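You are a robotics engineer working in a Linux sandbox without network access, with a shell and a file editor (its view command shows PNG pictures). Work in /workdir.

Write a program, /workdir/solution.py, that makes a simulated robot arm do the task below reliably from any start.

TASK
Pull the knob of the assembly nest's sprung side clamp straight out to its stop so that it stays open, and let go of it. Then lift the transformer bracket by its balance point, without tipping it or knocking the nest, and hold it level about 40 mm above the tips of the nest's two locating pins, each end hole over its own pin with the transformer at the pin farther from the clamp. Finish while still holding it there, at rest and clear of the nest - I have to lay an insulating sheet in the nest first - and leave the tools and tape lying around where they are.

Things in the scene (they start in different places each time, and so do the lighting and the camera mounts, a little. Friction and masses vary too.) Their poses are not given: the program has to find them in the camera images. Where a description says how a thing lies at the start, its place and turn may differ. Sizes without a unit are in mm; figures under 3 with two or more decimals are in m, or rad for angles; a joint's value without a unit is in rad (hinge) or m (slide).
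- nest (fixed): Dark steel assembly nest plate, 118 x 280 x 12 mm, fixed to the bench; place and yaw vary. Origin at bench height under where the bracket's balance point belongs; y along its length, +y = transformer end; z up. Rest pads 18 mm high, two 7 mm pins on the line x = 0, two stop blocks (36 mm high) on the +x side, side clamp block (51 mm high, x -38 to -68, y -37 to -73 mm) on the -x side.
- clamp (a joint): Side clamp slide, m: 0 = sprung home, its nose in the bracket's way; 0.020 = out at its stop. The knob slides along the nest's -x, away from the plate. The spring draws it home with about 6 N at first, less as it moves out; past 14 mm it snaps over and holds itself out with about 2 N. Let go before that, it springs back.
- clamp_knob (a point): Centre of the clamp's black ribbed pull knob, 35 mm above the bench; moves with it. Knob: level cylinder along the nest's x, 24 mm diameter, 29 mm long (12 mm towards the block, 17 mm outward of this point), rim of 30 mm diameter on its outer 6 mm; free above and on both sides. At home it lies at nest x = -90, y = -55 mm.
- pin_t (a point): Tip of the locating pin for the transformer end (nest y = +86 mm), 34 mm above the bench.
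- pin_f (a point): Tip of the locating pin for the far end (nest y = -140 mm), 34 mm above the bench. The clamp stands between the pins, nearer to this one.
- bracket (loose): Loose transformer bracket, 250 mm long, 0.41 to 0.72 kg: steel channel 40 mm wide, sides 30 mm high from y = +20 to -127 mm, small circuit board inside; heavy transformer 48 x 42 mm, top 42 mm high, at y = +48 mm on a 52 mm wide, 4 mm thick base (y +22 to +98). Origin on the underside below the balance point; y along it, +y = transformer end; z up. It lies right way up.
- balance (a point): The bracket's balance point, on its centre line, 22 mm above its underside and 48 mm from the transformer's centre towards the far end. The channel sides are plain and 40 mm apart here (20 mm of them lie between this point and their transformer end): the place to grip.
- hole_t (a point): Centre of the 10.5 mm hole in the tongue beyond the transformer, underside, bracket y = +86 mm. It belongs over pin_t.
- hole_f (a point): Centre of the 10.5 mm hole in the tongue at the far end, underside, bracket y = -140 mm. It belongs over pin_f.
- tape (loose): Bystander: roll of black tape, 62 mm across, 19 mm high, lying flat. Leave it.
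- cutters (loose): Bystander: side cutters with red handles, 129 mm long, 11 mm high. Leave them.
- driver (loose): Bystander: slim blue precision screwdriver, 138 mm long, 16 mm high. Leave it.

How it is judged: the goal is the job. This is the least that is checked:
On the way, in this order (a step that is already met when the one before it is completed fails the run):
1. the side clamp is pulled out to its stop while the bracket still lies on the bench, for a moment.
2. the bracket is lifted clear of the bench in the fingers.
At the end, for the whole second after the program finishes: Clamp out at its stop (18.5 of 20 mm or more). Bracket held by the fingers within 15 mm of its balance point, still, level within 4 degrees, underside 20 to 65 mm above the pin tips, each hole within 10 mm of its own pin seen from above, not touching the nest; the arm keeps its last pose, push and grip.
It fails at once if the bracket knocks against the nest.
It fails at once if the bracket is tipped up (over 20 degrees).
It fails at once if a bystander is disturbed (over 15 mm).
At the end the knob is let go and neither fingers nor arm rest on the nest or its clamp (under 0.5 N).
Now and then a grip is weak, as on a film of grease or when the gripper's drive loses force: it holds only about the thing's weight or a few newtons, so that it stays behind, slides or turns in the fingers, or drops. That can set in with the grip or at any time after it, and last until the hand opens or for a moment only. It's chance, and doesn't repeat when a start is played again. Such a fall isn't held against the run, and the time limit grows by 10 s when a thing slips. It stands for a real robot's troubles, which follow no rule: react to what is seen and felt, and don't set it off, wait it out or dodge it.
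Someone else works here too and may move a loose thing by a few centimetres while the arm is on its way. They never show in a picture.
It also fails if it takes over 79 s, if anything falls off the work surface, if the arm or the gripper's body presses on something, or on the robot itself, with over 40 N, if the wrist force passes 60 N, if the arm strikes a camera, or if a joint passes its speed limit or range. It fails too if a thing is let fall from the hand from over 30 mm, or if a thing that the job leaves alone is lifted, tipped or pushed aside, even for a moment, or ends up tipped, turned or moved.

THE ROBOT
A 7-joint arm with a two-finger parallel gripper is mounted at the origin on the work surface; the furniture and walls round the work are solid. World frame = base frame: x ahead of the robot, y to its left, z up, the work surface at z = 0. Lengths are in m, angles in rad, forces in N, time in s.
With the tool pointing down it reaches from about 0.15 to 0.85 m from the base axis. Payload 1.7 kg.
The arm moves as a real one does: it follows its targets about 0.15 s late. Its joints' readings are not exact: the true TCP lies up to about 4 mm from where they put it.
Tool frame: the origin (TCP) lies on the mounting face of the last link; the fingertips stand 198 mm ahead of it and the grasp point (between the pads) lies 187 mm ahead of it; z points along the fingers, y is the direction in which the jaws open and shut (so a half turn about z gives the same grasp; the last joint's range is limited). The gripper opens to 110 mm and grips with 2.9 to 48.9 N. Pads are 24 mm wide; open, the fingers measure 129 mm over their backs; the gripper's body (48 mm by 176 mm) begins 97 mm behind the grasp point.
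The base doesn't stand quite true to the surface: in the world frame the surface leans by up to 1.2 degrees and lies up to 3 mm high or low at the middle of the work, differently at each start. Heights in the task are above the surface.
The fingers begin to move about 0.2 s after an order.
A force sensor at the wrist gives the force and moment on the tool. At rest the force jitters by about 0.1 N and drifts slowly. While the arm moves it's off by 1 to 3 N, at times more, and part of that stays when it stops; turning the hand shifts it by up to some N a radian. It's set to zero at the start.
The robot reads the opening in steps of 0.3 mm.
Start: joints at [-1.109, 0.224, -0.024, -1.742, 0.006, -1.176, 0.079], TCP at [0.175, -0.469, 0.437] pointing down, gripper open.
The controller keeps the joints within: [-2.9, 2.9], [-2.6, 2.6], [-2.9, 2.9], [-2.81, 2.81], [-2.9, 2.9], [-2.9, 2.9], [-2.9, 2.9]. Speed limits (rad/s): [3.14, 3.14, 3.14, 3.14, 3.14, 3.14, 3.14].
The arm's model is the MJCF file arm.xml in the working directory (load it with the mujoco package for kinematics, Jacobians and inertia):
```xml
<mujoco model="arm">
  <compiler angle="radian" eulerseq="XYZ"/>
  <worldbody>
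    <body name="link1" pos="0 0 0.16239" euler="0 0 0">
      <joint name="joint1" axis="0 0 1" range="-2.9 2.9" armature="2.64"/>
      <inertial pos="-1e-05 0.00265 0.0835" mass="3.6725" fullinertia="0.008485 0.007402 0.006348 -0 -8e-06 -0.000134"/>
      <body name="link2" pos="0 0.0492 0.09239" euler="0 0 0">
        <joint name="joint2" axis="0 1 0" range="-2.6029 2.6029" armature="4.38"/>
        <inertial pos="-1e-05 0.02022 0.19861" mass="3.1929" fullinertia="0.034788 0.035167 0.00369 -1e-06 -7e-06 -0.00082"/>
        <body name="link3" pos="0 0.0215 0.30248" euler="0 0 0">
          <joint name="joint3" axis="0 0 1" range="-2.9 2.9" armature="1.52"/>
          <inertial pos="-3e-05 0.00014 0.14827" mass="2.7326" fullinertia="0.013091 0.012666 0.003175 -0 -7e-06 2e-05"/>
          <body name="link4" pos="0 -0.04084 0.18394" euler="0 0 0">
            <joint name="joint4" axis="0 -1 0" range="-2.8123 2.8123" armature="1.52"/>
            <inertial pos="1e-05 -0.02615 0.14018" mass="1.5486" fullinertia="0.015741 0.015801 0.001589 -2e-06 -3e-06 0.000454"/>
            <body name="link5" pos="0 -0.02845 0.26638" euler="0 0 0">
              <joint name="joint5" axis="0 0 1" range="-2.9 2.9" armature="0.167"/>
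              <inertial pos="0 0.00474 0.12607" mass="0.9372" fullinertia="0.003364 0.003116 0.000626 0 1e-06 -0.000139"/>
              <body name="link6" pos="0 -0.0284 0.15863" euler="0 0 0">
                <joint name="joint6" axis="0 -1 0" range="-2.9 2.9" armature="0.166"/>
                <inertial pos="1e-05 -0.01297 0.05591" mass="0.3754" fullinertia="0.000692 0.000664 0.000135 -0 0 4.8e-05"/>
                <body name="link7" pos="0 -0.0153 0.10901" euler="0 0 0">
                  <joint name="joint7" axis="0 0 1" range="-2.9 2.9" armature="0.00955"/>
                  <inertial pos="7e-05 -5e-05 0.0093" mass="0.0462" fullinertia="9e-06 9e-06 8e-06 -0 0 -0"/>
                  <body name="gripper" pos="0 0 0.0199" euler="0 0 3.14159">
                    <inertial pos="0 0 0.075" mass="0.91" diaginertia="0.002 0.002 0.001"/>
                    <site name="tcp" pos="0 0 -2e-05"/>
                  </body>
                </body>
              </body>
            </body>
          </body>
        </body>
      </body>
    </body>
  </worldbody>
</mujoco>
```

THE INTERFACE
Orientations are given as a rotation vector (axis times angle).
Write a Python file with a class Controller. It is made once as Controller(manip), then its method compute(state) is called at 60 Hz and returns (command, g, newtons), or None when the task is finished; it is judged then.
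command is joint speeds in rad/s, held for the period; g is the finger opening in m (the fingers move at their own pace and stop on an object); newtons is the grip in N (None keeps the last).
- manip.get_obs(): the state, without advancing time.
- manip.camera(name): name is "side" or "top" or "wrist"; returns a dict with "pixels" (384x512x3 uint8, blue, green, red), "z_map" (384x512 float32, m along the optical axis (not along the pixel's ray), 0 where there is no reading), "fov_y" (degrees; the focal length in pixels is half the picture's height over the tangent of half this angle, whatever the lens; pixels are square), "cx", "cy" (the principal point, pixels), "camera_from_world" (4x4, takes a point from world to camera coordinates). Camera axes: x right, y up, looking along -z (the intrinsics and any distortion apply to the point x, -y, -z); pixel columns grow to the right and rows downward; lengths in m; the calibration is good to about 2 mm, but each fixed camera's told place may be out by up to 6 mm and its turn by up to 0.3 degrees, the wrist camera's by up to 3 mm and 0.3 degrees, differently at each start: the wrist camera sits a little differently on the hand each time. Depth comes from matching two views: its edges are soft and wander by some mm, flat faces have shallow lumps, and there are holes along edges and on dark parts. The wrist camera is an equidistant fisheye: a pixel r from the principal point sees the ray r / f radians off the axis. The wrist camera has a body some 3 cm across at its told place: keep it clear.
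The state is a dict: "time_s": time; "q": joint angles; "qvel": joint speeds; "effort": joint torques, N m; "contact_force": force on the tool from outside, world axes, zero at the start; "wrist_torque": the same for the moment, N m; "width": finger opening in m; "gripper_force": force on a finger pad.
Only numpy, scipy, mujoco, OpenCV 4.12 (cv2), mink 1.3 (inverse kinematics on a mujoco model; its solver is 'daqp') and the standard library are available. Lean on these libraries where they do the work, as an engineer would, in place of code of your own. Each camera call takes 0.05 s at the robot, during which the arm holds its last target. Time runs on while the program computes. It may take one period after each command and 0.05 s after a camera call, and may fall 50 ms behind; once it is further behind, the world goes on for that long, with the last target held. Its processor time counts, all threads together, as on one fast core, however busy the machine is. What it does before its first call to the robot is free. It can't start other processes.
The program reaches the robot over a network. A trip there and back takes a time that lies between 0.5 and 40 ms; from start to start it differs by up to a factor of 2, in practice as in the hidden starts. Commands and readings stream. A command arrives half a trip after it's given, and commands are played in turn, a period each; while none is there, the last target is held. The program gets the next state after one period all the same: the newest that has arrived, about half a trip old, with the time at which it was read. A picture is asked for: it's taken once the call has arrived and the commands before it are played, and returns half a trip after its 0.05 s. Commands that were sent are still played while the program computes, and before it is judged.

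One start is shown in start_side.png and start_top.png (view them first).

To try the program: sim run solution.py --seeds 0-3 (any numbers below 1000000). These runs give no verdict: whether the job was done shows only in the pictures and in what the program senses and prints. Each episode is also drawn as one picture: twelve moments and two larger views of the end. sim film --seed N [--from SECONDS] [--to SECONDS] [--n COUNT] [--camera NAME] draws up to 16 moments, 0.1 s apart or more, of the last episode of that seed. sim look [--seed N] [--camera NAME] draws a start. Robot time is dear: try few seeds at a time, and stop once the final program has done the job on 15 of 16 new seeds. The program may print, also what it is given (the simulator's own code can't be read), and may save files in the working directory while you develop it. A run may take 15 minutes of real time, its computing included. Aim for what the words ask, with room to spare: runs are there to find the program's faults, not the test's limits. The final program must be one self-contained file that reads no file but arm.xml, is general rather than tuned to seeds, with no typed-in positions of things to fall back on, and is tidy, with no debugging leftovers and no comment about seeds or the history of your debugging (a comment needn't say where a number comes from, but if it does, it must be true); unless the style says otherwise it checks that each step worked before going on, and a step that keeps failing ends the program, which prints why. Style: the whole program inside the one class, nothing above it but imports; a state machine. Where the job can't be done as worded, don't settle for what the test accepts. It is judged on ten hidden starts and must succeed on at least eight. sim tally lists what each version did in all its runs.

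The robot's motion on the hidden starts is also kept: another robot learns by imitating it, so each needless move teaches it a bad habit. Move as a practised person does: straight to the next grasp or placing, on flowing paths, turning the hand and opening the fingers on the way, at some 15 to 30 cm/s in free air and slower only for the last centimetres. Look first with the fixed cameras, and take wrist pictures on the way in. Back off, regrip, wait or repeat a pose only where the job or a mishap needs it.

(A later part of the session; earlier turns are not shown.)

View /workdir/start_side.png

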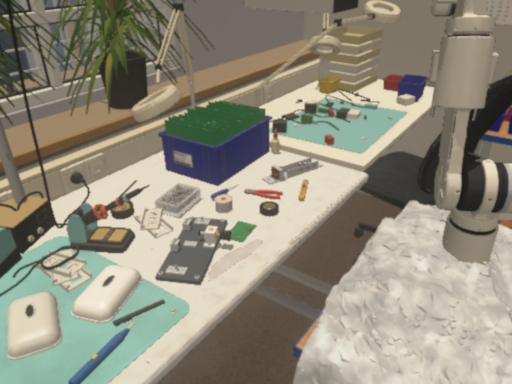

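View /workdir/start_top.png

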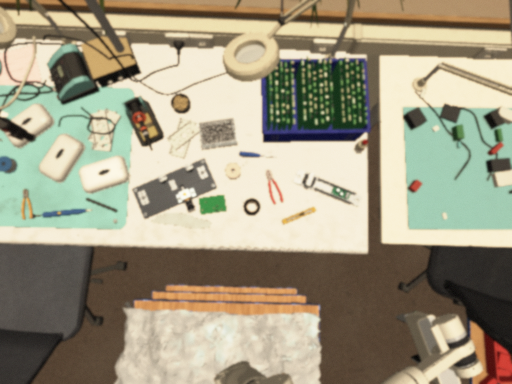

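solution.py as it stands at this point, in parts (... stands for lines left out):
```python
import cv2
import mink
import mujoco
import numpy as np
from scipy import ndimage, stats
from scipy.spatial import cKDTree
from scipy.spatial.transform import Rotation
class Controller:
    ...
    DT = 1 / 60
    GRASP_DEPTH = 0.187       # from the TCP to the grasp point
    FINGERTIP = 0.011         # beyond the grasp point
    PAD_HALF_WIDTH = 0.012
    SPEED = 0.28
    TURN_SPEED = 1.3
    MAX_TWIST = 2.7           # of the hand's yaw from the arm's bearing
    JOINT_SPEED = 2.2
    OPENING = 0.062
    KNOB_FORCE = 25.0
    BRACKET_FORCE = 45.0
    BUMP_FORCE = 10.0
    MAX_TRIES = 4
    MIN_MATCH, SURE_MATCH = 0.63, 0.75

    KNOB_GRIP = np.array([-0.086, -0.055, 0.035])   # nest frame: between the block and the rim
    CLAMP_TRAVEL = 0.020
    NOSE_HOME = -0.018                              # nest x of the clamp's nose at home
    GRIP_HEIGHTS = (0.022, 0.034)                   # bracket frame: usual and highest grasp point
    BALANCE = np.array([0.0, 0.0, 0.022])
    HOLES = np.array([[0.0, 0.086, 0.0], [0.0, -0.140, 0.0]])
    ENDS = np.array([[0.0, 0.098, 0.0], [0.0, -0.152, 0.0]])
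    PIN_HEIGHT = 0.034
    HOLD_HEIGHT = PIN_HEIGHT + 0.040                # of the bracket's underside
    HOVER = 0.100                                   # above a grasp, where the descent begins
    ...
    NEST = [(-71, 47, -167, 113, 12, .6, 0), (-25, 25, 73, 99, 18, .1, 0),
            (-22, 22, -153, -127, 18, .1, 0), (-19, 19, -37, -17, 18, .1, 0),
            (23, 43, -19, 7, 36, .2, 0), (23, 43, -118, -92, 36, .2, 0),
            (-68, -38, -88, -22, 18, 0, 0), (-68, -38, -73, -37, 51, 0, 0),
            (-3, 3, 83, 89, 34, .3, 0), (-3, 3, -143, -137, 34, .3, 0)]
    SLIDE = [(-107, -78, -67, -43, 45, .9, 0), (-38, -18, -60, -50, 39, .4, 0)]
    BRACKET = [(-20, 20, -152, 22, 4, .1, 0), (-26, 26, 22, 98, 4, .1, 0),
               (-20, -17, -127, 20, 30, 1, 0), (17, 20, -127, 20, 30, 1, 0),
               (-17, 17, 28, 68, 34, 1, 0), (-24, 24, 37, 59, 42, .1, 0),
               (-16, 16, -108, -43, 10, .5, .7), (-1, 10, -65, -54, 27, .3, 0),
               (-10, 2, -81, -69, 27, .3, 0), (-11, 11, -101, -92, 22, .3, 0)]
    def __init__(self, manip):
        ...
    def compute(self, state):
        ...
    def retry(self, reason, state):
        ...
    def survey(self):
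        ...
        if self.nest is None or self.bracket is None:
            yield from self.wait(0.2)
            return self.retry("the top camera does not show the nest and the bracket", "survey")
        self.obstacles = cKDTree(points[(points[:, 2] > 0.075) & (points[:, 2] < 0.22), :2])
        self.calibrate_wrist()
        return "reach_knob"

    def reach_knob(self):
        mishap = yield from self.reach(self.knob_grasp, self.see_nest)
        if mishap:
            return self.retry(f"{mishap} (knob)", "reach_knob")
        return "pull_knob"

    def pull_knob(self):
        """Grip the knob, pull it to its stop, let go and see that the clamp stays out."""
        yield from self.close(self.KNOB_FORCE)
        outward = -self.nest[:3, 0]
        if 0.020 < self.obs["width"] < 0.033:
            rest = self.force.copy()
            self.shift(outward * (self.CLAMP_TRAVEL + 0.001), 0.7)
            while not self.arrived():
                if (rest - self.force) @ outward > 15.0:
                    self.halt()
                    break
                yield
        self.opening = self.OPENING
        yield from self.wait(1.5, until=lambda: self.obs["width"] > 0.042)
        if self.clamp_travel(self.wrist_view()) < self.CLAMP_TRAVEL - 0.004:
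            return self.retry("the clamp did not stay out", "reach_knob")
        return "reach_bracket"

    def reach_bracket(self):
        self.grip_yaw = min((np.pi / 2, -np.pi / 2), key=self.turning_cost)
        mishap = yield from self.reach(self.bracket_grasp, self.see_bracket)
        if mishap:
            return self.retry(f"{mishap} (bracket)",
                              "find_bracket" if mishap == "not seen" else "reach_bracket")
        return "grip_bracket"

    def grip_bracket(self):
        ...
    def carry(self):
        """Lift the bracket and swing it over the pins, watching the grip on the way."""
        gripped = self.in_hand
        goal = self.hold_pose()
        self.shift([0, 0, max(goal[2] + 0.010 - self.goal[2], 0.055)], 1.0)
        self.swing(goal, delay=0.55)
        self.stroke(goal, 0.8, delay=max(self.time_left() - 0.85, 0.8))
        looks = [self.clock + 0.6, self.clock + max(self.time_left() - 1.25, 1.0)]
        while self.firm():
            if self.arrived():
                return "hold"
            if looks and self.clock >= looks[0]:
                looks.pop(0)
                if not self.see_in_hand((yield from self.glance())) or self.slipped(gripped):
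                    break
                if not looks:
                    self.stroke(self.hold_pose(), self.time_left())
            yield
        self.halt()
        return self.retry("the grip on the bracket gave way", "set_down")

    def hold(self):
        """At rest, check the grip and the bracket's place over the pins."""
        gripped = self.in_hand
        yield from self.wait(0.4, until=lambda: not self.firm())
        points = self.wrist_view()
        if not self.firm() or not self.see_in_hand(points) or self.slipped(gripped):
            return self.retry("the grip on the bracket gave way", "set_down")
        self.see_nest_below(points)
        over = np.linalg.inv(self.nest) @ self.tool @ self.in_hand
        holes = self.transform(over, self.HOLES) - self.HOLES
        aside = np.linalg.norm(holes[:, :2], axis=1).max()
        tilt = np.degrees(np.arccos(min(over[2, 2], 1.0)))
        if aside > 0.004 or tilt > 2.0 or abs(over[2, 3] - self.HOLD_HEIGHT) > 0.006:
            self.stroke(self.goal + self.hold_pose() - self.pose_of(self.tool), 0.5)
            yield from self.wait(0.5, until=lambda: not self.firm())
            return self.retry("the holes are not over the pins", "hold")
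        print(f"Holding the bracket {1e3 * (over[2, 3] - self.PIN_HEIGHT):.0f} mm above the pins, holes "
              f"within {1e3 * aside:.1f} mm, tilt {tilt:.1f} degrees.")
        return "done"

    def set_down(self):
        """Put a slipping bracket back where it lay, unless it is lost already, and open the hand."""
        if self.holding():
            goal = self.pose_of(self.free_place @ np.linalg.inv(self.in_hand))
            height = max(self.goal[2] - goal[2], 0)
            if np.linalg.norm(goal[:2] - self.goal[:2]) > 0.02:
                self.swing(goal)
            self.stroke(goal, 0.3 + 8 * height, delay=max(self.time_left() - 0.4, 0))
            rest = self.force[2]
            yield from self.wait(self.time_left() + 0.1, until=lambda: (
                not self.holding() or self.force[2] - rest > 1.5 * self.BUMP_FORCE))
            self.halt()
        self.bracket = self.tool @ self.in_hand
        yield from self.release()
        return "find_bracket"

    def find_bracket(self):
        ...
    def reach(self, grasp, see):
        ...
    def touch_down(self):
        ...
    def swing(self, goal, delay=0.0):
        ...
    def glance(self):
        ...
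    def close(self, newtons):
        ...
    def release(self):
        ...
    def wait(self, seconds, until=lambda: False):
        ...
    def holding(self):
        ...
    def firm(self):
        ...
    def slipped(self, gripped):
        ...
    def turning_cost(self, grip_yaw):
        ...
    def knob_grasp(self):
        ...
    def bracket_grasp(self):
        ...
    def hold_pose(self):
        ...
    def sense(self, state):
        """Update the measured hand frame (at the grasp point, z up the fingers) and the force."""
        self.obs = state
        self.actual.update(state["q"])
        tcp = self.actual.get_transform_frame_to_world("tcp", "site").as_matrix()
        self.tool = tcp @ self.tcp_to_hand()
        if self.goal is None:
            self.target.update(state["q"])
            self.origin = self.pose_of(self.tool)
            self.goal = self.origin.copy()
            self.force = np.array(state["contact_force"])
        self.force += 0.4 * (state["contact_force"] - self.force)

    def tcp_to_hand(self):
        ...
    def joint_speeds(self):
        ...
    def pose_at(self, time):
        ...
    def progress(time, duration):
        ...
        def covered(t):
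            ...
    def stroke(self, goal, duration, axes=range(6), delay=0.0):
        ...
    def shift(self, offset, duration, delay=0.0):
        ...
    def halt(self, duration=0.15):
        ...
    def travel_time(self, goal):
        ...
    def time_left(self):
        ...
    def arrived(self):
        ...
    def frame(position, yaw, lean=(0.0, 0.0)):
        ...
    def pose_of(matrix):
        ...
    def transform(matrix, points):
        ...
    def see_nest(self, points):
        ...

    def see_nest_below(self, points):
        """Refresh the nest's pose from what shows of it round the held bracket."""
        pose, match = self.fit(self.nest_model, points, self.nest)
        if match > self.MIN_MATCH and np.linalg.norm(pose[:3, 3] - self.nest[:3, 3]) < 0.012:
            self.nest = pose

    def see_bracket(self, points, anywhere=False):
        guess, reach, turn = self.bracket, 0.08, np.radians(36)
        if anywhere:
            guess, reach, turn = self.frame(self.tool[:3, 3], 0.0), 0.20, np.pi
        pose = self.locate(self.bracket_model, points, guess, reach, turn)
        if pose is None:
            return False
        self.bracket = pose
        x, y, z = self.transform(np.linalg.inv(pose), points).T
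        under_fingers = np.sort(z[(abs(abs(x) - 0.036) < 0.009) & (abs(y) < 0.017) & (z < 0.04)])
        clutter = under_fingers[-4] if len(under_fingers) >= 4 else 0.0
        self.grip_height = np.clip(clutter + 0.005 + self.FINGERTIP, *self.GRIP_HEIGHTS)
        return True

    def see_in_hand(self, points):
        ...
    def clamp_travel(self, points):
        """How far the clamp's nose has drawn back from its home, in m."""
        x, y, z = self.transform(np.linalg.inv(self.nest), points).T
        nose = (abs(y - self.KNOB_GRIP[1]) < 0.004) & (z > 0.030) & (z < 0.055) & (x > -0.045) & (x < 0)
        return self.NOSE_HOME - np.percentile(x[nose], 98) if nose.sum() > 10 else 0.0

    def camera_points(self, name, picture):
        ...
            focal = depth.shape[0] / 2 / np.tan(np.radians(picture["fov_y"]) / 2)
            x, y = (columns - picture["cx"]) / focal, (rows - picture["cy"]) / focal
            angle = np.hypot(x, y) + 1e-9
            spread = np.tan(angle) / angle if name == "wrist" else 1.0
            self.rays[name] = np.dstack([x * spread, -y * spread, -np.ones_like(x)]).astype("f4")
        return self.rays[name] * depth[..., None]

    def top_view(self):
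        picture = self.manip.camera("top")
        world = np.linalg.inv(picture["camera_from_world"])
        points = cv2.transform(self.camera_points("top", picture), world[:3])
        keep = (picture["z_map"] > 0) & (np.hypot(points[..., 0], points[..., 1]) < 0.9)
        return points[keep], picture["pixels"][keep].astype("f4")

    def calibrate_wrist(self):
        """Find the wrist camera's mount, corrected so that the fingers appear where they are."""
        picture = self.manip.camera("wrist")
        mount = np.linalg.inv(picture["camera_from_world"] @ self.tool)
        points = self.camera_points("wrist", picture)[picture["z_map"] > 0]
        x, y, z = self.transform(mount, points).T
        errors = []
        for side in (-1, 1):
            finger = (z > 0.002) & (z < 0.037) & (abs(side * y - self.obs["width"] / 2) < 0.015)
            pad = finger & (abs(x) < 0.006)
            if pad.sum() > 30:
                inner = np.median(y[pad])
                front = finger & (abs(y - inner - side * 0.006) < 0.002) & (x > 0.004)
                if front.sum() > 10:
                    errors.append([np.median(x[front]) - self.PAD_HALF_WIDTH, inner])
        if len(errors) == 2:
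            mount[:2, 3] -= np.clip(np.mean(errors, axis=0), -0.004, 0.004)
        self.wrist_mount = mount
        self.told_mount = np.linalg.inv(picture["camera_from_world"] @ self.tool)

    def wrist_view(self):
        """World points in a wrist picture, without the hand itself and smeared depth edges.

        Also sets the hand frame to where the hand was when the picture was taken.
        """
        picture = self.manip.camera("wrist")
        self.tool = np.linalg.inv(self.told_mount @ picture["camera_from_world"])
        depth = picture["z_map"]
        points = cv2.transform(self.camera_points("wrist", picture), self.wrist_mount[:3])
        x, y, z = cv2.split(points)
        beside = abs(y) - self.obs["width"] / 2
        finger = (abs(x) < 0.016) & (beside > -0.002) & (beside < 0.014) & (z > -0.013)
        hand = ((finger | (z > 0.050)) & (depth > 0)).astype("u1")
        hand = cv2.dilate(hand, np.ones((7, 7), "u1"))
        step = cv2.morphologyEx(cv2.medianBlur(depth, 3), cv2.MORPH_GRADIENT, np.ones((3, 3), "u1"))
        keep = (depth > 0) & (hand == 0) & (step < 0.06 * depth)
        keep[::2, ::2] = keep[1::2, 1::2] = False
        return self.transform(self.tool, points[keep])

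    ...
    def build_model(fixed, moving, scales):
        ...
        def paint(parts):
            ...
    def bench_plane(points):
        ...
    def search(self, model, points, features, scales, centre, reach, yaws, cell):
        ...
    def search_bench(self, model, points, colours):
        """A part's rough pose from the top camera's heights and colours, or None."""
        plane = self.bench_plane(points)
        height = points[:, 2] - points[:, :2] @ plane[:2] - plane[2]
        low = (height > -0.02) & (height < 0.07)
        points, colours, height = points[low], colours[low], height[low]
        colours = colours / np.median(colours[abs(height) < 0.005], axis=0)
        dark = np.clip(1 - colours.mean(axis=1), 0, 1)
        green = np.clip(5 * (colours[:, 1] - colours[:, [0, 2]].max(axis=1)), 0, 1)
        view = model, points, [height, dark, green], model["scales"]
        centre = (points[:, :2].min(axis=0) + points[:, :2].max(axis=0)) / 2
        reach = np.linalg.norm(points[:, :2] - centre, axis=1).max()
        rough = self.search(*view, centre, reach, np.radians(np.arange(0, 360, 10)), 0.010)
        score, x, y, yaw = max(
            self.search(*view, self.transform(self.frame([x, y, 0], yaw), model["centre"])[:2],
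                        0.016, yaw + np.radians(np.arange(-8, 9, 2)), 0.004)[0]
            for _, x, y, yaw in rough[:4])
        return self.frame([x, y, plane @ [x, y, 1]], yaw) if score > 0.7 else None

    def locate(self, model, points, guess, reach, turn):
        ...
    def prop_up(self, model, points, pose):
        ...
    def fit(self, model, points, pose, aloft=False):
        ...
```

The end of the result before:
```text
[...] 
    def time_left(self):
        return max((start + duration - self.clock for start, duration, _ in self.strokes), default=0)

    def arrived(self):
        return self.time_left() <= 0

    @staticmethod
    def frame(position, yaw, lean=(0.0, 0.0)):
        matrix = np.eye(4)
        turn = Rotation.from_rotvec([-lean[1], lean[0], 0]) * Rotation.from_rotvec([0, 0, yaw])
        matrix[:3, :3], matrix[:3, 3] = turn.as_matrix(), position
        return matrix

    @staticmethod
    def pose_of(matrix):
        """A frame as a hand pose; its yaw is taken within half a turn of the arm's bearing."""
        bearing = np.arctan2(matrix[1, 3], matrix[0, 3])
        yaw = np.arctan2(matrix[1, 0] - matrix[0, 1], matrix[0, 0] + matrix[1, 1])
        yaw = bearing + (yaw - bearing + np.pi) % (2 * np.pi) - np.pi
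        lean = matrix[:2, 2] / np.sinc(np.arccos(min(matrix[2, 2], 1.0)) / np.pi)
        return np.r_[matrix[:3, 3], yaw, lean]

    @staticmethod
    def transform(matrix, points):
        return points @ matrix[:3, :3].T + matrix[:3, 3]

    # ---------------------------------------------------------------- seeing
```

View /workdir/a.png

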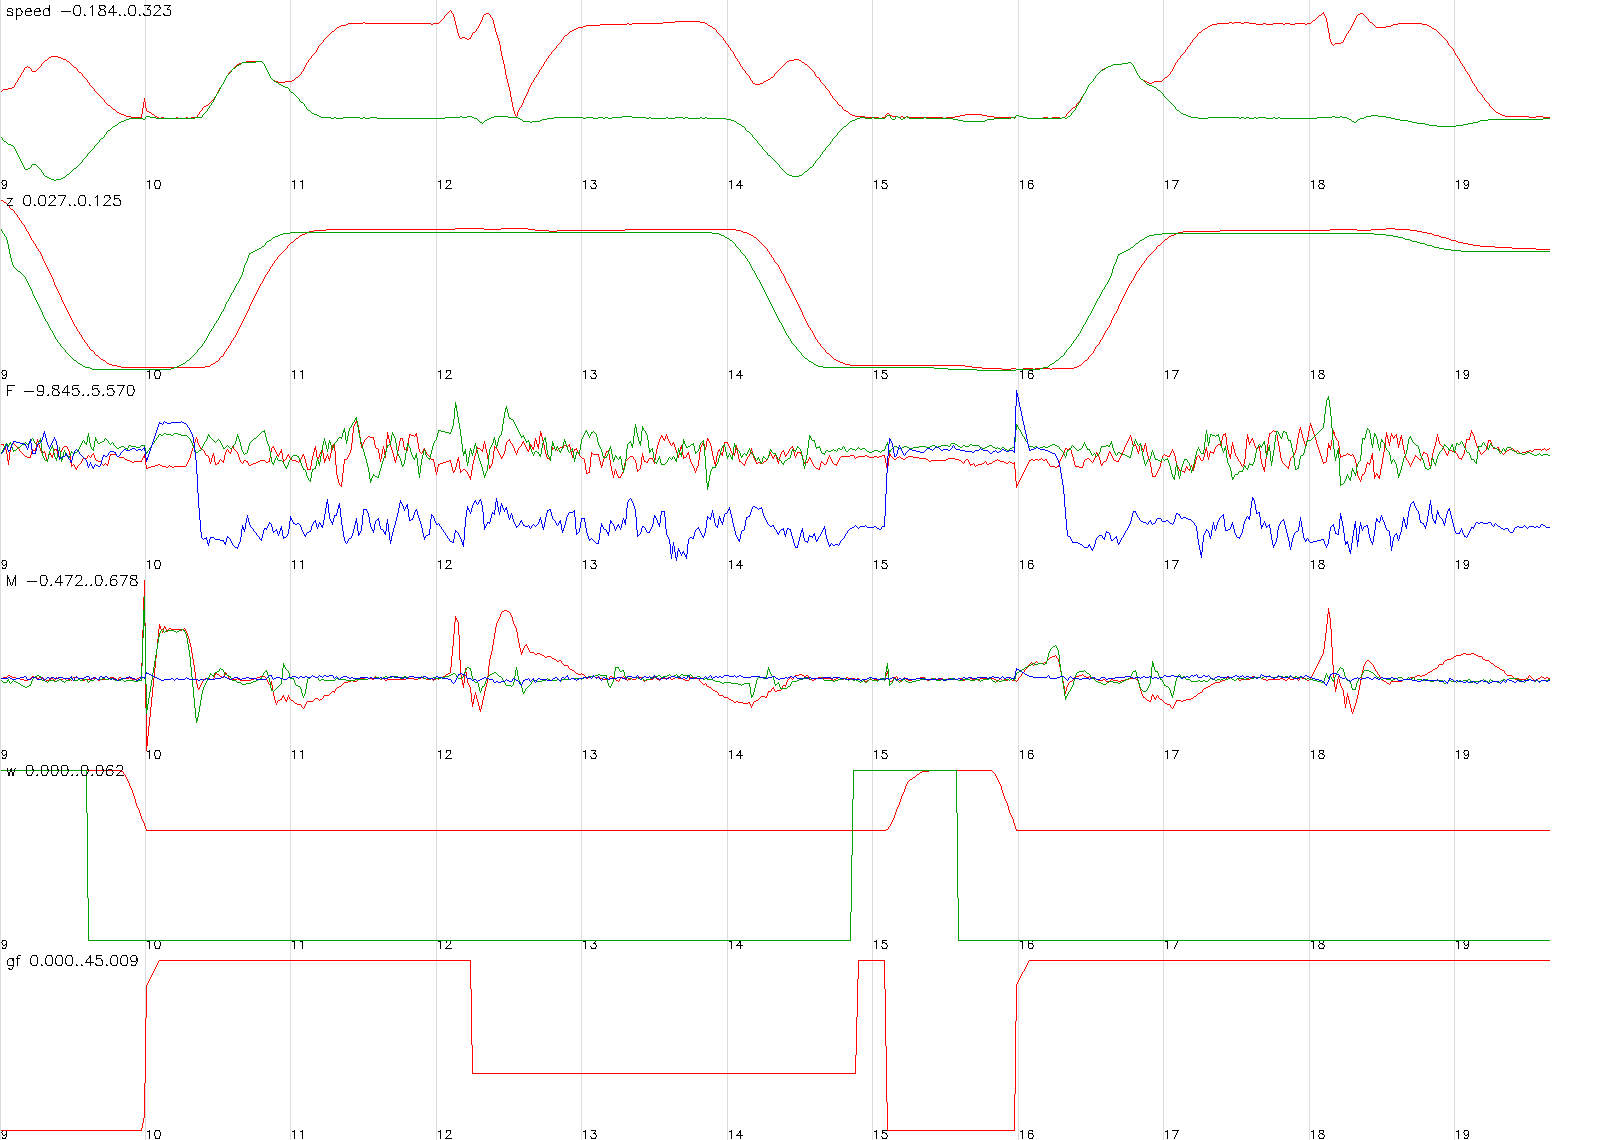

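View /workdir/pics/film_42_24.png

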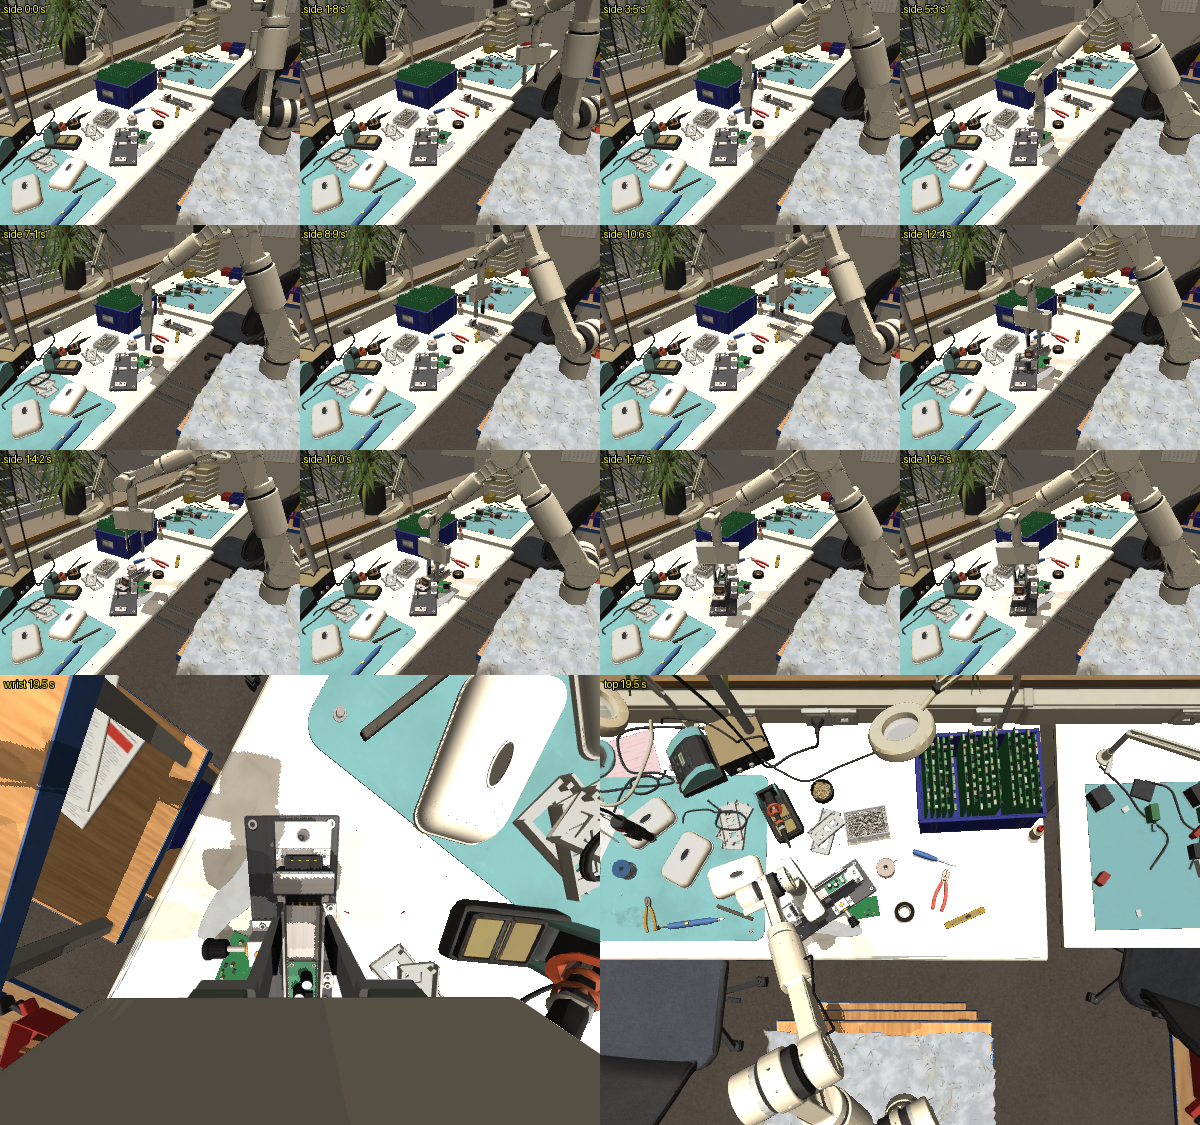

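```bash
cd /workdir; python - <<'E'
s=open('solution.py').read()
def R(a,b):
    global s
    assert a in s,a
    s=s.replace(a,b)
R("JOINT_SPEED = 2.2","JOINT_SPEED = 2.5")
R("(0.022, 0.034)","(0.022, 0.033)")
R("self.CLAMP_TRAVEL - 0.004","self.CLAMP_TRAVEL - 0.0025")
R("self.stroke(self.hold_pose(), self.time_left())","self.stroke(self.hold_pose(), max(self.time_left(), 0.4))")
R("            height = max(self.goal[2] - goal[2], 0)\n","            goal[2] -= 0.0015     # so that the bench takes the weight\n            height = max(self.goal[2] - goal[2], 0)\n")
R('''        print(f"Holding the bracket {1e3 * (over[2, 3] - self.PIN_HEIGHT):.0f} mm above the pins, holes "
              f"within {1e3 * aside:.1f} mm, tilt {tilt:.1f} degrees.")''','''        print(f"Holding the bracket {1e3 * (over[2, 3] - self.PIN_HEIGHT):.0f} mm above the pins, "
              f"holes within {1e3 * aside:.1f} mm, tilt {tilt:.1f} degrees.")''')
R('"""Update the measured hand frame (at the grasp point, z up the fingers) and the force."""','"""Update the hand frame (at the grasp point, z towards the wrist) and the smoothed force."""')
R('''        nose = (abs(y - self.KNOB_GRIP[1]) < 0.004) & (z > 0.030) & (z < 0.055) & (x > -0.045) & (x < 0)
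''','''        nose = ((abs(y - self.KNOB_GRIP[1]) < 0.004) & (z > 0.030) & (z < 0.055)
                & (x > -0.045) & (x < 0))
''')
R('''        score, x, y, yaw = max(
            self.search(*view, self.transform(self.frame([x, y, 0], yaw), model["centre"])[:2],
                        0.016, yaw + np.radians(np.arange(-8, 9, 2)), 0.004)[0]
            for _, x, y, yaw in rough[:4])
''','''        fine = []
        for _, x, y, yaw in rough[:4]:
            centre = self.transform(self.frame([x, y, 0], yaw), model["centre"])[:2]
            fine += self.search(*view, centre, 0.016, yaw + np.radians(np.arange(-8, 9, 2)), 0.004)
        score, x, y, yaw = max(fine)
''')
R("""        mount = np.linalg.inv(picture["camera_from_world"] @ self.tool)
""","""        self.told_mount = np.linalg.inv(picture["camera_from_world"] @ self.tool)
        mount = self.told_mount.copy()
""")
R("""        self.wrist_mount = mount
        self.told_mount = np.linalg.inv(picture["camera_from_world"] @ self.tool)
""","        self.wrist_mount = mount\n")
R("    def reach_knob(self):\n",'    def reach_knob(self):\n        """Bring the open fingers down either side of the knob."""\n')
R("    def reach_bracket(self):\n",'    def reach_bracket(self):\n        """Bring the open fingers down either side of the bracket\'s balance point."""\n')
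R("    def see_bracket(self, points, anywhere=False):\n",'    def see_bracket(self, points, anywhere=False):\n        """Locate the lying bracket, and set a grip height that clears what lies beside it."""\n')
R("    def top_view(self):\n",'    def top_view(self):\n        """World points within the arm\'s reach, and their colours, from the top camera."""\n')
R("        keep[::2, ::2] = keep[1::2, 1::2] = False\n","        keep[::2, ::2] = keep[1::2, 1::2] = False     # every other pixel is plenty\n")
R("    KNOB_FORCE = 25.0\n    BRACKET_FORCE = 45.0\n    BUMP_FORCE = 10.0\n","    KNOB_FORCE = 25.0\n    BRACKET_FORCE = 45.0\n    BUMP_FORCE = 10.0\n")
open('solution.py','w').write(s)
E
awk 'length>102' solution.py; sed -n '1,105p;/# -* seeing/,$p' solution.py; sim run solution.py --seeds 1000-1007 | sed 's/(forces.*limit)//'
```

```text
                "maps": paint(fixed + moving)[24:-24, 24:-24], "centre": np.r_[low + size / 2, 0] / 1e3,
import cv2
import mink
import mujoco
import numpy as np
from scipy import ndimage, stats
from scipy.spatial import cKDTree
from scipy.spatial.transform import Rotation


class Controller:
    """Opens the nest's side clamp, then holds the bracket over the nest's pins.

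    A state machine. Each state is a generator that yields once per control period and returns
    the name of the next state:

        survey -> reach_knob -> pull_knob -> reach_bracket -> grip_bracket -> carry -> hold -> done

    Mishaps lead back to an earlier state, directly or through set_down or find_bracket. A step
    that keeps failing leads to 'failed', and the reason is printed.

    A hand pose is (x, y, z, yaw, lean x, lean y) of the grasp point; yaw points to the wrist
    camera's side. The commanded pose is a sum of smooth strokes that may overlap, so that legs and
    corrections blend into one path. Poses of parts are 4x4 matrices.
    """

    DT = 1 / 60
    GRASP_DEPTH = 0.187       # from the TCP to the grasp point
    FINGERTIP = 0.011         # beyond the grasp point
    PAD_HALF_WIDTH = 0.012
    SPEED = 0.28
    TURN_SPEED = 1.3
    MAX_TWIST = 2.7           # of the hand's yaw from the arm's bearing
    JOINT_SPEED = 2.5
    OPENING = 0.062
    KNOB_FORCE = 25.0
    BRACKET_FORCE = 45.0
    BUMP_FORCE = 10.0
    MAX_TRIES = 4
    MIN_MATCH, SURE_MATCH = 0.63, 0.75

    KNOB_GRIP = np.array([-0.086, -0.055, 0.035])   # nest frame: between the block and the rim
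    CLAMP_TRAVEL = 0.020
    NOSE_HOME = -0.018                              # nest x of the clamp's nose at home
    GRIP_HEIGHTS = (0.022, 0.033)                   # bracket frame: usual and highest grasp point
    BALANCE = np.array([0.0, 0.0, 0.022])
    HOLES = np.array([[0.0, 0.086, 0.0], [0.0, -0.140, 0.0]])
    ENDS = np.array([[0.0, 0.098, 0.0], [0.0, -0.152, 0.0]])
    PIN_HEIGHT = 0.034
    HOLD_HEIGHT = PIN_HEIGHT + 0.040                # of the bracket's underside
    HOVER = 0.100                                   # above a grasp, where the descent begins

    # Shapes in mm as upright boxes, later ones over earlier: x0, x1, y0, y1, top, darkness, green.
    NEST = [(-71, 47, -167, 113, 12, .6, 0), (-25, 25, 73, 99, 18, .1, 0),
            (-22, 22, -153, -127, 18, .1, 0), (-19, 19, -37, -17, 18, .1, 0),
            (23, 43, -19, 7, 36, .2, 0), (23, 43, -118, -92, 36, .2, 0),
            (-68, -38, -88, -22, 18, 0, 0), (-68, -38, -73, -37, 51, 0, 0),
            (-3, 3, 83, 89, 34, .3, 0), (-3, 3, -143, -137, 34, .3, 0)]
    SLIDE = [(-107, -78, -67, -43, 45, .9, 0), (-38, -18, -60, -50, 39, .4, 0)]
    BRACKET = [(-20, 20, -152, 22, 4, .1, 0), (-26, 26, 22, 98, 4, .1, 0),
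               (-20, -17, -127, 20, 30, 1, 0), (17, 20, -127, 20, 30, 1, 0),
               (-17, 17, 28, 68, 34, 1, 0), (-24, 24, 37, 59, 42, .1, 0),
               (-16, 16, -108, -43, 10, .5, .7), (-1, 10, -65, -54, 27, .3, 0),
               (-10, 2, -81, -69, 27, .3, 0), (-11, 11, -101, -92, 22, .3, 0)]

    def __init__(self, manip):
        self.manip = manip
        model = mujoco.MjModel.from_xml_path("arm.xml")
        self.target = mink.Configuration(model)
        self.actual = mink.Configuration(model)
        self.hand_task = mink.FrameTask("tcp", "site", 1.0, 0.5, lm_damping=1e-3)
        self.elbow_task = mink.PostureTask(model, [0, 0, 0.005, 0, 0.005, 0, 0])
        self.elbow_task.set_target(np.zeros(model.nq))
        self.limits = [mink.ConfigurationLimit(model, min_distance_from_limits=0.05),
                       mink.VelocityLimit(model, {model.joint(i).name: self.JOINT_SPEED
                                                  for i in range(model.njnt)})]
        self.nest_model = self.build_model(self.NEST, self.SLIDE, [25, 1])
        self.bracket_model = self.build_model(self.BRACKET, [], [20, 2, 1])
        self.rays = {}
        self.told_mount = self.wrist_mount = None

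        self.obs = self.tool = self.force = None
        self.clock = 0.0
        self.hurry = 0            # periods for which the path runs at double pace
        self.origin = self.goal = None
        self.strokes = []
        self.opening, self.squeeze = self.OPENING, self.KNOB_FORCE
        self.nest = self.bracket = self.in_hand = self.free_place = self.obstacles = None
        self.grip_height, self.grip_yaw = self.GRIP_HEIGHTS[0], np.pi / 2
        self.tries = {}
        self.states = {run.__name__: run for run in (
            self.survey, self.reach_knob, self.pull_knob, self.reach_bracket, self.grip_bracket,
            self.carry, self.hold, self.set_down, self.find_bracket)}
        self.state = "survey"
        self.running = self.survey()

    def compute(self, state):
        self.sense(state)
        while self.state in self.states:
            try:
                next(self.running)
                return self.joint_speeds(), self.opening, self.squeeze
            except StopIteration as end:
                self.state = end.value
                if self.state in self.states:
                    self.running = self.states[self.state]()
    # ---------------------------------------------------------------- seeing

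    def see_nest(self, points):
        pose = self.locate(self.nest_model, points, self.nest, 0.03, np.radians(12))
        if pose is not None:
            self.nest = pose
        return pose is not None

    def see_nest_below(self, points):
        """Refresh the nest's pose from what shows of it round the held bracket."""
        pose, match = self.fit(self.nest_model, points, self.nest)
        if match > self.MIN_MATCH and np.linalg.norm(pose[:3, 3] - self.nest[:3, 3]) < 0.012:
            self.nest = pose

    def see_bracket(self, points, anywhere=False):
        """Locate the lying bracket, and set a grip height that clears what lies beside it."""
        guess, reach, turn = self.bracket, 0.08, np.radians(36)
        if anywhere:
            guess, reach, turn = self.frame(self.tool[:3, 3], 0.0), 0.20, np.pi
        pose = self.locate(self.bracket_model, points, guess, reach, turn)
        if pose is None:
            return False
        self.bracket = pose
        x, y, z = self.transform(np.linalg.inv(pose), points).T
        under_fingers = np.sort(z[(abs(abs(x) - 0.036) < 0.009) & (abs(y) < 0.017) & (z < 0.04)])
        clutter = under_fingers[-4] if len(under_fingers) >= 4 else 0.0
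        self.grip_height = np.clip(clutter + 0.005 + self.FINGERTIP, *self.GRIP_HEIGHTS)
        return True

    def see_in_hand(self, points):
        """Measure the bracket's pose in the hand."""
        pose, match = self.fit(self.bracket_model, points, self.tool @ self.in_hand, aloft=True)
        if match > self.MIN_MATCH:
            self.in_hand = np.linalg.inv(self.tool) @ pose
        return match > self.MIN_MATCH

    def clamp_travel(self, points):
        """How far the clamp's nose has drawn back from its home, in m."""
        x, y, z = self.transform(np.linalg.inv(self.nest), points).T
        nose = ((abs(y - self.KNOB_GRIP[1]) < 0.004) & (z > 0.030) & (z < 0.055)
                & (x > -0.045) & (x < 0))
        return self.NOSE_HOME - np.percentile(x[nose], 98) if nose.sum() > 10 else 0.0

    def camera_points(self, name, picture):
        """Each pixel's point in the camera's frame."""
        depth = picture["z_map"]
        if name not in self.rays:
            rows, columns = np.indices(depth.shape)
            focal = depth.shape[0] / 2 / np.tan(np.radians(picture["fov_y"]) / 2)
            x, y = (columns - picture["cx"]) / focal, (rows - picture["cy"]) / focal
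            angle = np.hypot(x, y) + 1e-9
            spread = np.tan(angle) / angle if name == "wrist" else 1.0
            self.rays[name] = np.dstack([x * spread, -y * spread, -np.ones_like(x)]).astype("f4")
        return self.rays[name] * depth[..., None]

    def top_view(self):
        """World points within the arm's reach, and their colours, from the top camera."""
        picture = self.manip.camera("top")
        world = np.linalg.inv(picture["camera_from_world"])
        points = cv2.transform(self.camera_points("top", picture), world[:3])
        keep = (picture["z_map"] > 0) & (np.hypot(points[..., 0], points[..., 1]) < 0.9)
        return points[keep], picture["pixels"][keep].astype("f4")

    def calibrate_wrist(self):
        """Find the wrist camera's mount, corrected so that the fingers appear where they are."""
        picture = self.manip.camera("wrist")
        self.told_mount = np.linalg.inv(picture["camera_from_world"] @ self.tool)
        mount = self.told_mount.copy()
        points = self.camera_points("wrist", picture)[picture["z_map"] > 0]
        x, y, z = self.transform(mount, points).T
        errors = []
        for side in (-1, 1):
            finger = (z > 0.002) & (z < 0.037) & (abs(side * y - self.obs["width"] / 2) < 0.015)
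            pad = finger & (abs(x) < 0.006)
            if pad.sum() > 30:
                inner = np.median(y[pad])
                front = finger & (abs(y - inner - side * 0.006) < 0.002) & (x > 0.004)
                if front.sum() > 10:
                    errors.append([np.median(x[front]) - self.PAD_HALF_WIDTH, inner])
        if len(errors) == 2:
            mount[:2, 3] -= np.clip(np.mean(errors, axis=0), -0.004, 0.004)
        self.wrist_mount = mount

    def wrist_view(self):
        """World points in a wrist picture, without the hand itself and smeared depth edges.

        Also sets the hand frame to where the hand was when the picture was taken.
        """
        picture = self.manip.camera("wrist")
        self.tool = np.linalg.inv(self.told_mount @ picture["camera_from_world"])
        depth = picture["z_map"]
        points = cv2.transform(self.camera_points("wrist", picture), self.wrist_mount[:3])
        x, y, z = cv2.split(points)
        beside = abs(y) - self.obs["width"] / 2
        finger = (abs(x) < 0.016) & (beside > -0.002) & (beside < 0.014) & (z > -0.013)
        hand = ((finger | (z > 0.050)) & (depth > 0)).astype("u1")
        hand = cv2.dilate(hand, np.ones((7, 7), "u1"))
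        step = cv2.morphologyEx(cv2.medianBlur(depth, 3), cv2.MORPH_GRADIENT, np.ones((3, 3), "u1"))
        keep = (depth > 0) & (hand == 0) & (step < 0.06 * depth)
        keep[::2, ::2] = keep[1::2, 1::2] = False     # every other pixel is plenty
        return self.transform(self.tool, points[keep])

    # ---------------------------------------------------------------- shape matching

    @staticmethod
    def build_model(fixed, moving, scales):
        """Maps of a part on 1 mm cells, and the signed distance to it and the bench round it.

        scales weigh height, darkness and green when the part is sought from above.
        """
        boxes = np.array(fixed + moving)
        low = boxes[:, [0, 2]].min(axis=0).astype(int) - 40
        size = boxes[:, [1, 3]].max(axis=0).astype(int) + 40 - low

        def paint(parts):
            maps = np.zeros((*size, 3), "f4")
            for x0, x1, y0, y1, top, dark, green in parts:
                maps[x0 - low[0]:x1 - low[0], y0 - low[1]:y1 - low[1]] = top / 1e3, dark, green
            return maps

        height = paint(fixed)[..., 0]
        solid = (np.arange(-15, 65) + 0.5) / 1e3 < height[..., None]
        distance = np.where(solid, 0.5 - ndimage.distance_transform_edt(solid),
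                            ndimage.distance_transform_edt(~solid) - 0.5).astype("f4")
        distance = ndimage.gaussian_filter(distance, 0.8)
        return {"low": np.r_[low, -15] / 1e3, "height": height, "scales": scales,
                "maps": paint(fixed + moving)[24:-24, 24:-24], "centre": np.r_[low + size / 2, 0] / 1e3,
                "field": np.stack([distance / 1e3, *np.gradient(distance)], axis=-1)}

    @staticmethod
    def bench_plane(points):
        """(a, b, c) of the bench, z = a x + b y + c: the plane that most low points lie on."""
        points = points[abs(points[:, 2]) < 0.035]
        points = points[::len(points) // 3000 + 1]
        terms = np.c_[points[:, :2], np.ones(len(points))]
        plane = np.array([0, 0, np.percentile(points[:, 2], 35)])
        for scale in (0.008, 0.006, 0.004, 0.004, 0.003, 0.003):
            weight = 1 / (1 + ((points[:, 2] - terms @ plane) / scale) ** 2)
            plane = np.linalg.lstsq(terms * weight[:, None], points[:, 2] * weight, rcond=None)[0]
        return plane

    def search(self, model, points, features, scales, centre, reach, yaws, cell):
        """Match a part's maps with those of the points, seen from above, at each of the yaws.

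        Returns (correlation, x, y, yaw), the best first, for places within reach of centre.
        """
        maps = model["maps"][..., :len(scales)] * np.float32(scales)
        shape = np.round(np.array(maps.shape[:2]) / 1e3 / cell).astype(int)
        template = cv2.GaussianBlur(cv2.resize(maps, shape[::-1], interpolation=cv2.INTER_AREA),
                                    (0, 0), 0.8)
        half = int((reach + 0.18) / cell)
        size = 2 * half + 1
        cells = np.round((points[:, :2] - centre) / cell).astype(int) + half
        inside = ((cells >= 0) & (cells < size)).all(axis=1)
        index = cells[inside] @ [size, 1]
        sums = [np.bincount(index, values[inside] * scale, size * size)
                for values, scale in zip([np.ones(len(points)), *features], [1, *scales])]
        sums = cv2.GaussianBlur(np.float32(sums).T.reshape(size, size, -1), (0, 0), 0.8)
        image = sums[..., 1:] / (sums[..., :1] + 0.01)

        slack = int(reach / cell)
        window = shape + 2 * slack
        found = []
        for yaw in yaws:
            turn = self.frame([0, 0, 0], yaw)[:2, :2]
            warp = np.c_[turn, half - turn @ (window - 1) / 2][::-1][:, [1, 0, 2]]
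            turned = cv2.warpAffine(image, warp, window[::-1],
                                    flags=cv2.INTER_LINEAR | cv2.WARP_INVERSE_MAP)
            turned[::8, ::8] += 0.02     # keeps the correlation defined where nothing was seen
            scores = cv2.matchTemplate(turned, template, cv2.TM_CCOEFF_NORMED)
            _, score, _, place = cv2.minMaxLoc(scores)
            offset = (np.array(place[::-1]) - slack) * cell - model["centre"][:2]
            found.append((score, *(centre + turn @ offset), yaw))
        return sorted(found, reverse=True)

    def search_bench(self, model, points, colours):
        """A part's rough pose from the top camera's heights and colours, or None."""
        plane = self.bench_plane(points)
        height = points[:, 2] - points[:, :2] @ plane[:2] - plane[2]
        low = (height > -0.02) & (height < 0.07)
        points, colours, height = points[low], colours[low], height[low]
        colours = colours / np.median(colours[abs(height) < 0.005], axis=0)
        dark = np.clip(1 - colours.mean(axis=1), 0, 1)
        green = np.clip(5 * (colours[:, 1] - colours[:, [0, 2]].max(axis=1)), 0, 1)
        view = model, points, [height, dark, green], model["scales"]
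        centre = (points[:, :2].min(axis=0) + points[:, :2].max(axis=0)) / 2
        reach = np.linalg.norm(points[:, :2] - centre, axis=1).max()
        rough = self.search(*view, centre, reach, np.radians(np.arange(0, 360, 10)), 0.010)
        fine = []
        for _, x, y, yaw in rough[:4]:
            centre = self.transform(self.frame([x, y, 0], yaw), model["centre"])[:2]
            fine += self.search(*view, centre, 0.016, yaw + np.radians(np.arange(-8, 9, 2)), 0.004)
        score, x, y, yaw = max(fine)
        return self.frame([x, y, plane @ [x, y, 1]], yaw) if score > 0.7 else None

    def locate(self, model, points, guess, reach, turn):
        """The pose of a part from wrist points, within reach and turn of a guess, or None."""
        centre = self.transform(guess, model["centre"])[:2]
        points = points[(np.linalg.norm(points[:, :2] - centre, axis=1) < reach + 0.22)
                        & (points[:, 2] > -0.035) & (points[:, 2] < 0.12)]
        if (points[:, 2] < 0.035).sum() < 500:
            return None
        plane = self.bench_plane(points)
        height = points[:, 2] - points[:, :2] @ plane[:2] - plane[2]
        yaws = self.pose_of(guess)[3] + np.arange(-turn, turn + 1e-6, np.radians(6))
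        found = self.search(model, points, [height], [25.0], centre, reach, yaws, 0.004)
        fits = []
        for _, x, y, yaw in found[:6 if turn > 1 else 1]:
            flat = self.frame([x, y, plane @ [x, y, 1]], yaw, -plane[:2])
            fits.append(self.fit(model, points, flat))
            if fits[-1][1] < self.SURE_MATCH and model is self.bracket_model:
                fits.append(self.fit(model, points, self.prop_up(model, points, flat), aloft=True))
            pose, match = max(fits, key=lambda fit: fit[1])
            if match > self.SURE_MATCH:
                break
        return pose if match > self.MIN_MATCH else None

    def prop_up(self, model, points, pose):
        """Raise and pitch a flat pose to the points, for a part that has come to rest on things."""
        local = self.transform(np.linalg.inv(pose), points)
        cells = ((local - model["low"]) * 1e3).astype(int)[:, :2]
        expected = model["height"][tuple(np.clip(cells, 0, np.array(model["height"].shape) - 1).T)]
        on = (expected > 0) & (abs(local[:, 0]) < 0.012)
        if on.sum() < 50:
            return pose
        some = slice(None, None, on.sum() // 300 + 1)
        slope, rise = stats.siegelslopes((local[:, 2] - expected)[on][some], local[on, 1][some])
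        return pose @ self.frame([0, 0, rise], 0.0, (0.0, -np.arctan(slope)))

    def fit(self, model, points, pose, aloft=False):
        """Refine a part's pose by robust least squares on the points' distances to its surface.

        The bench round the part counts too, unless the part is aloft. Returns the pose and a match:
        the share of points on the surface times the correlation of seen and modelled heights.
        """
        floor = 0.002 if aloft else -0.012
        field, low = model["field"], model["low"]
        high = low + (np.array(field.shape[:3]) - 1) / 1e3
        local = self.transform(np.linalg.inv(pose), points)
        points = points[((local > low) & (local < high)).all(axis=1)]
        points = points[::len(points) // 6000 + 1]
        for scale in np.geomspace(0.008, 0.0015, 14):
            local = self.transform(np.linalg.inv(pose), points)
            local = local[((local > low) & (local < high)).all(axis=1) & (local[:, 2] > floor)]
            if len(local) < 300:
                return pose, 0.0
            cells = ((local - low) * 1e3).astype(int)
            sample = field[tuple(cells.T)]
            normal = sample[:, 1:]
            error = sample[:, 0] + np.einsum("ij,ij->i", normal, local - low - (cells + 0.5) / 1e3)
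            jacobian = np.c_[normal, np.cross(local, normal)]
            weighted = jacobian.T / (1 + (error / scale) ** 2) ** 2
            step = np.linalg.solve(weighted @ jacobian + np.diag([1, 1, 1, .005, .005, .005]),
                                   weighted @ error)
            update = np.eye(4)
            update[:3, :3], update[:3, 3] = Rotation.from_rotvec(step[3:]).as_matrix(), step[:3]
            pose = pose @ update
        expected = model["height"][cells[:, 0], cells[:, 1]]
        on = expected > 0
        if on.sum() < 200 or expected[on].std() < 0.003:
            return pose, 0.0
        return pose, np.mean(abs(error[on]) < 0.002) * np.corrcoef(expected[on], local[on, 2])[0, 1]
seed 1000: ran (15.07 s, 0.38 s of it while the program computed)
  peaks : {'wrist_N': 9.64, 'joint_speed': 0.24}; upsets: ['bracket was moved 30 mm at 7.8 s']
  printed:
    Holding the bracket 41 mm above the pins, holes within 1.2 mm, tilt 0.4 degrees.
seed 1001: ran (15.13 s, 0.38 s of it while the program computed)
  peaks : {'wrist_N': 9.07, 'joint_speed': 0.63}; upsets: ['bracket was moved 31 mm at 8.2 s']
  printed:
    Holding the bracket 40 mm above the pins, holes within 1.5 mm, tilt 0.3 degrees.
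seed 1002: ran (14.98 s, 0.39 s of it while the program computed)
  peaks : {'wrist_N': 8.43, 'joint_speed': 0.61}
  printed:
    Holding the bracket 40 mm above the pins, holes within 2.2 mm, tilt 0.2 degrees.
seed 1003: ran (14.92 s, 0.34 s of it while the program computed)
  peaks : {'wrist_N': 10.08, 'joint_speed': 0.51}; upsets: ['bracket was moved 34 mm at 7.7 s']
  printed:
    Holding the bracket 41 mm above the pins, holes within 1.2 mm, tilt 0.4 degrees.
seed 1004: ran (14.82 s, 0.35 s of it while the program computed)
  peaks : {'wrist_N': 9.76, 'joint_speed': 0.53}; upsets: ['bracket was moved 32 mm at 7.8 s']
  printed:
    Holding the bracket 40 mm above the pins, holes within 1.7 mm, tilt 0.2 degrees.
seed 1005: ran (15.32 s, 0.38 s of it while the program computed)
  peaks : {'wrist_N': 9.44, 'joint_speed': 0.23}
  printed:
    Holding the bracket 41 mm above the pins, holes within 1.0 mm, tilt 0.4 degrees.
seed 1006: ran (15.46 s, 0.41 s of it while the program computed)
  peaks : {'wrist_N': 9.82, 'joint_speed': 0.26}; upsets: ['bracket was moved 27 mm at 8.3 s']
  printed:
    Holding the bracket 41 mm above the pins, holes within 1.9 mm, tilt 0.4 degrees.
seed 1007: ran (15.08 s, 0.38 s of it while the program computed)
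  peaks : {'wrist_N': 8.68, 'joint_speed': 0.22}; upsets: ['bracket was moved 19 mm at 7.8 s']
  printed:
    Holding the bracket 40 mm above the pins, holes within 1.2 mm, tilt 0.2 degrees.
seed 1000 drawn, picture: /workdir/pics/film_52_1000.png
seed 1001 drawn, picture: /workdir/pics/film_52_1001.png
seed 1002 drawn, picture: /workdir/pics/film_52_1002.png
seed 1003 drawn, picture: /workdir/pics/film_52_1003.png
seed 1004 drawn, picture: /workdir/pics/film_52_1004.png
seed 1005 drawn, picture: /workdir/pics/film_52_1005.png
seed 1006 drawn, picture: /workdir/pics/film_52_1006.png
seed 1007 drawn, picture: /workdir/pics/film_52_1007.png
8 run
```

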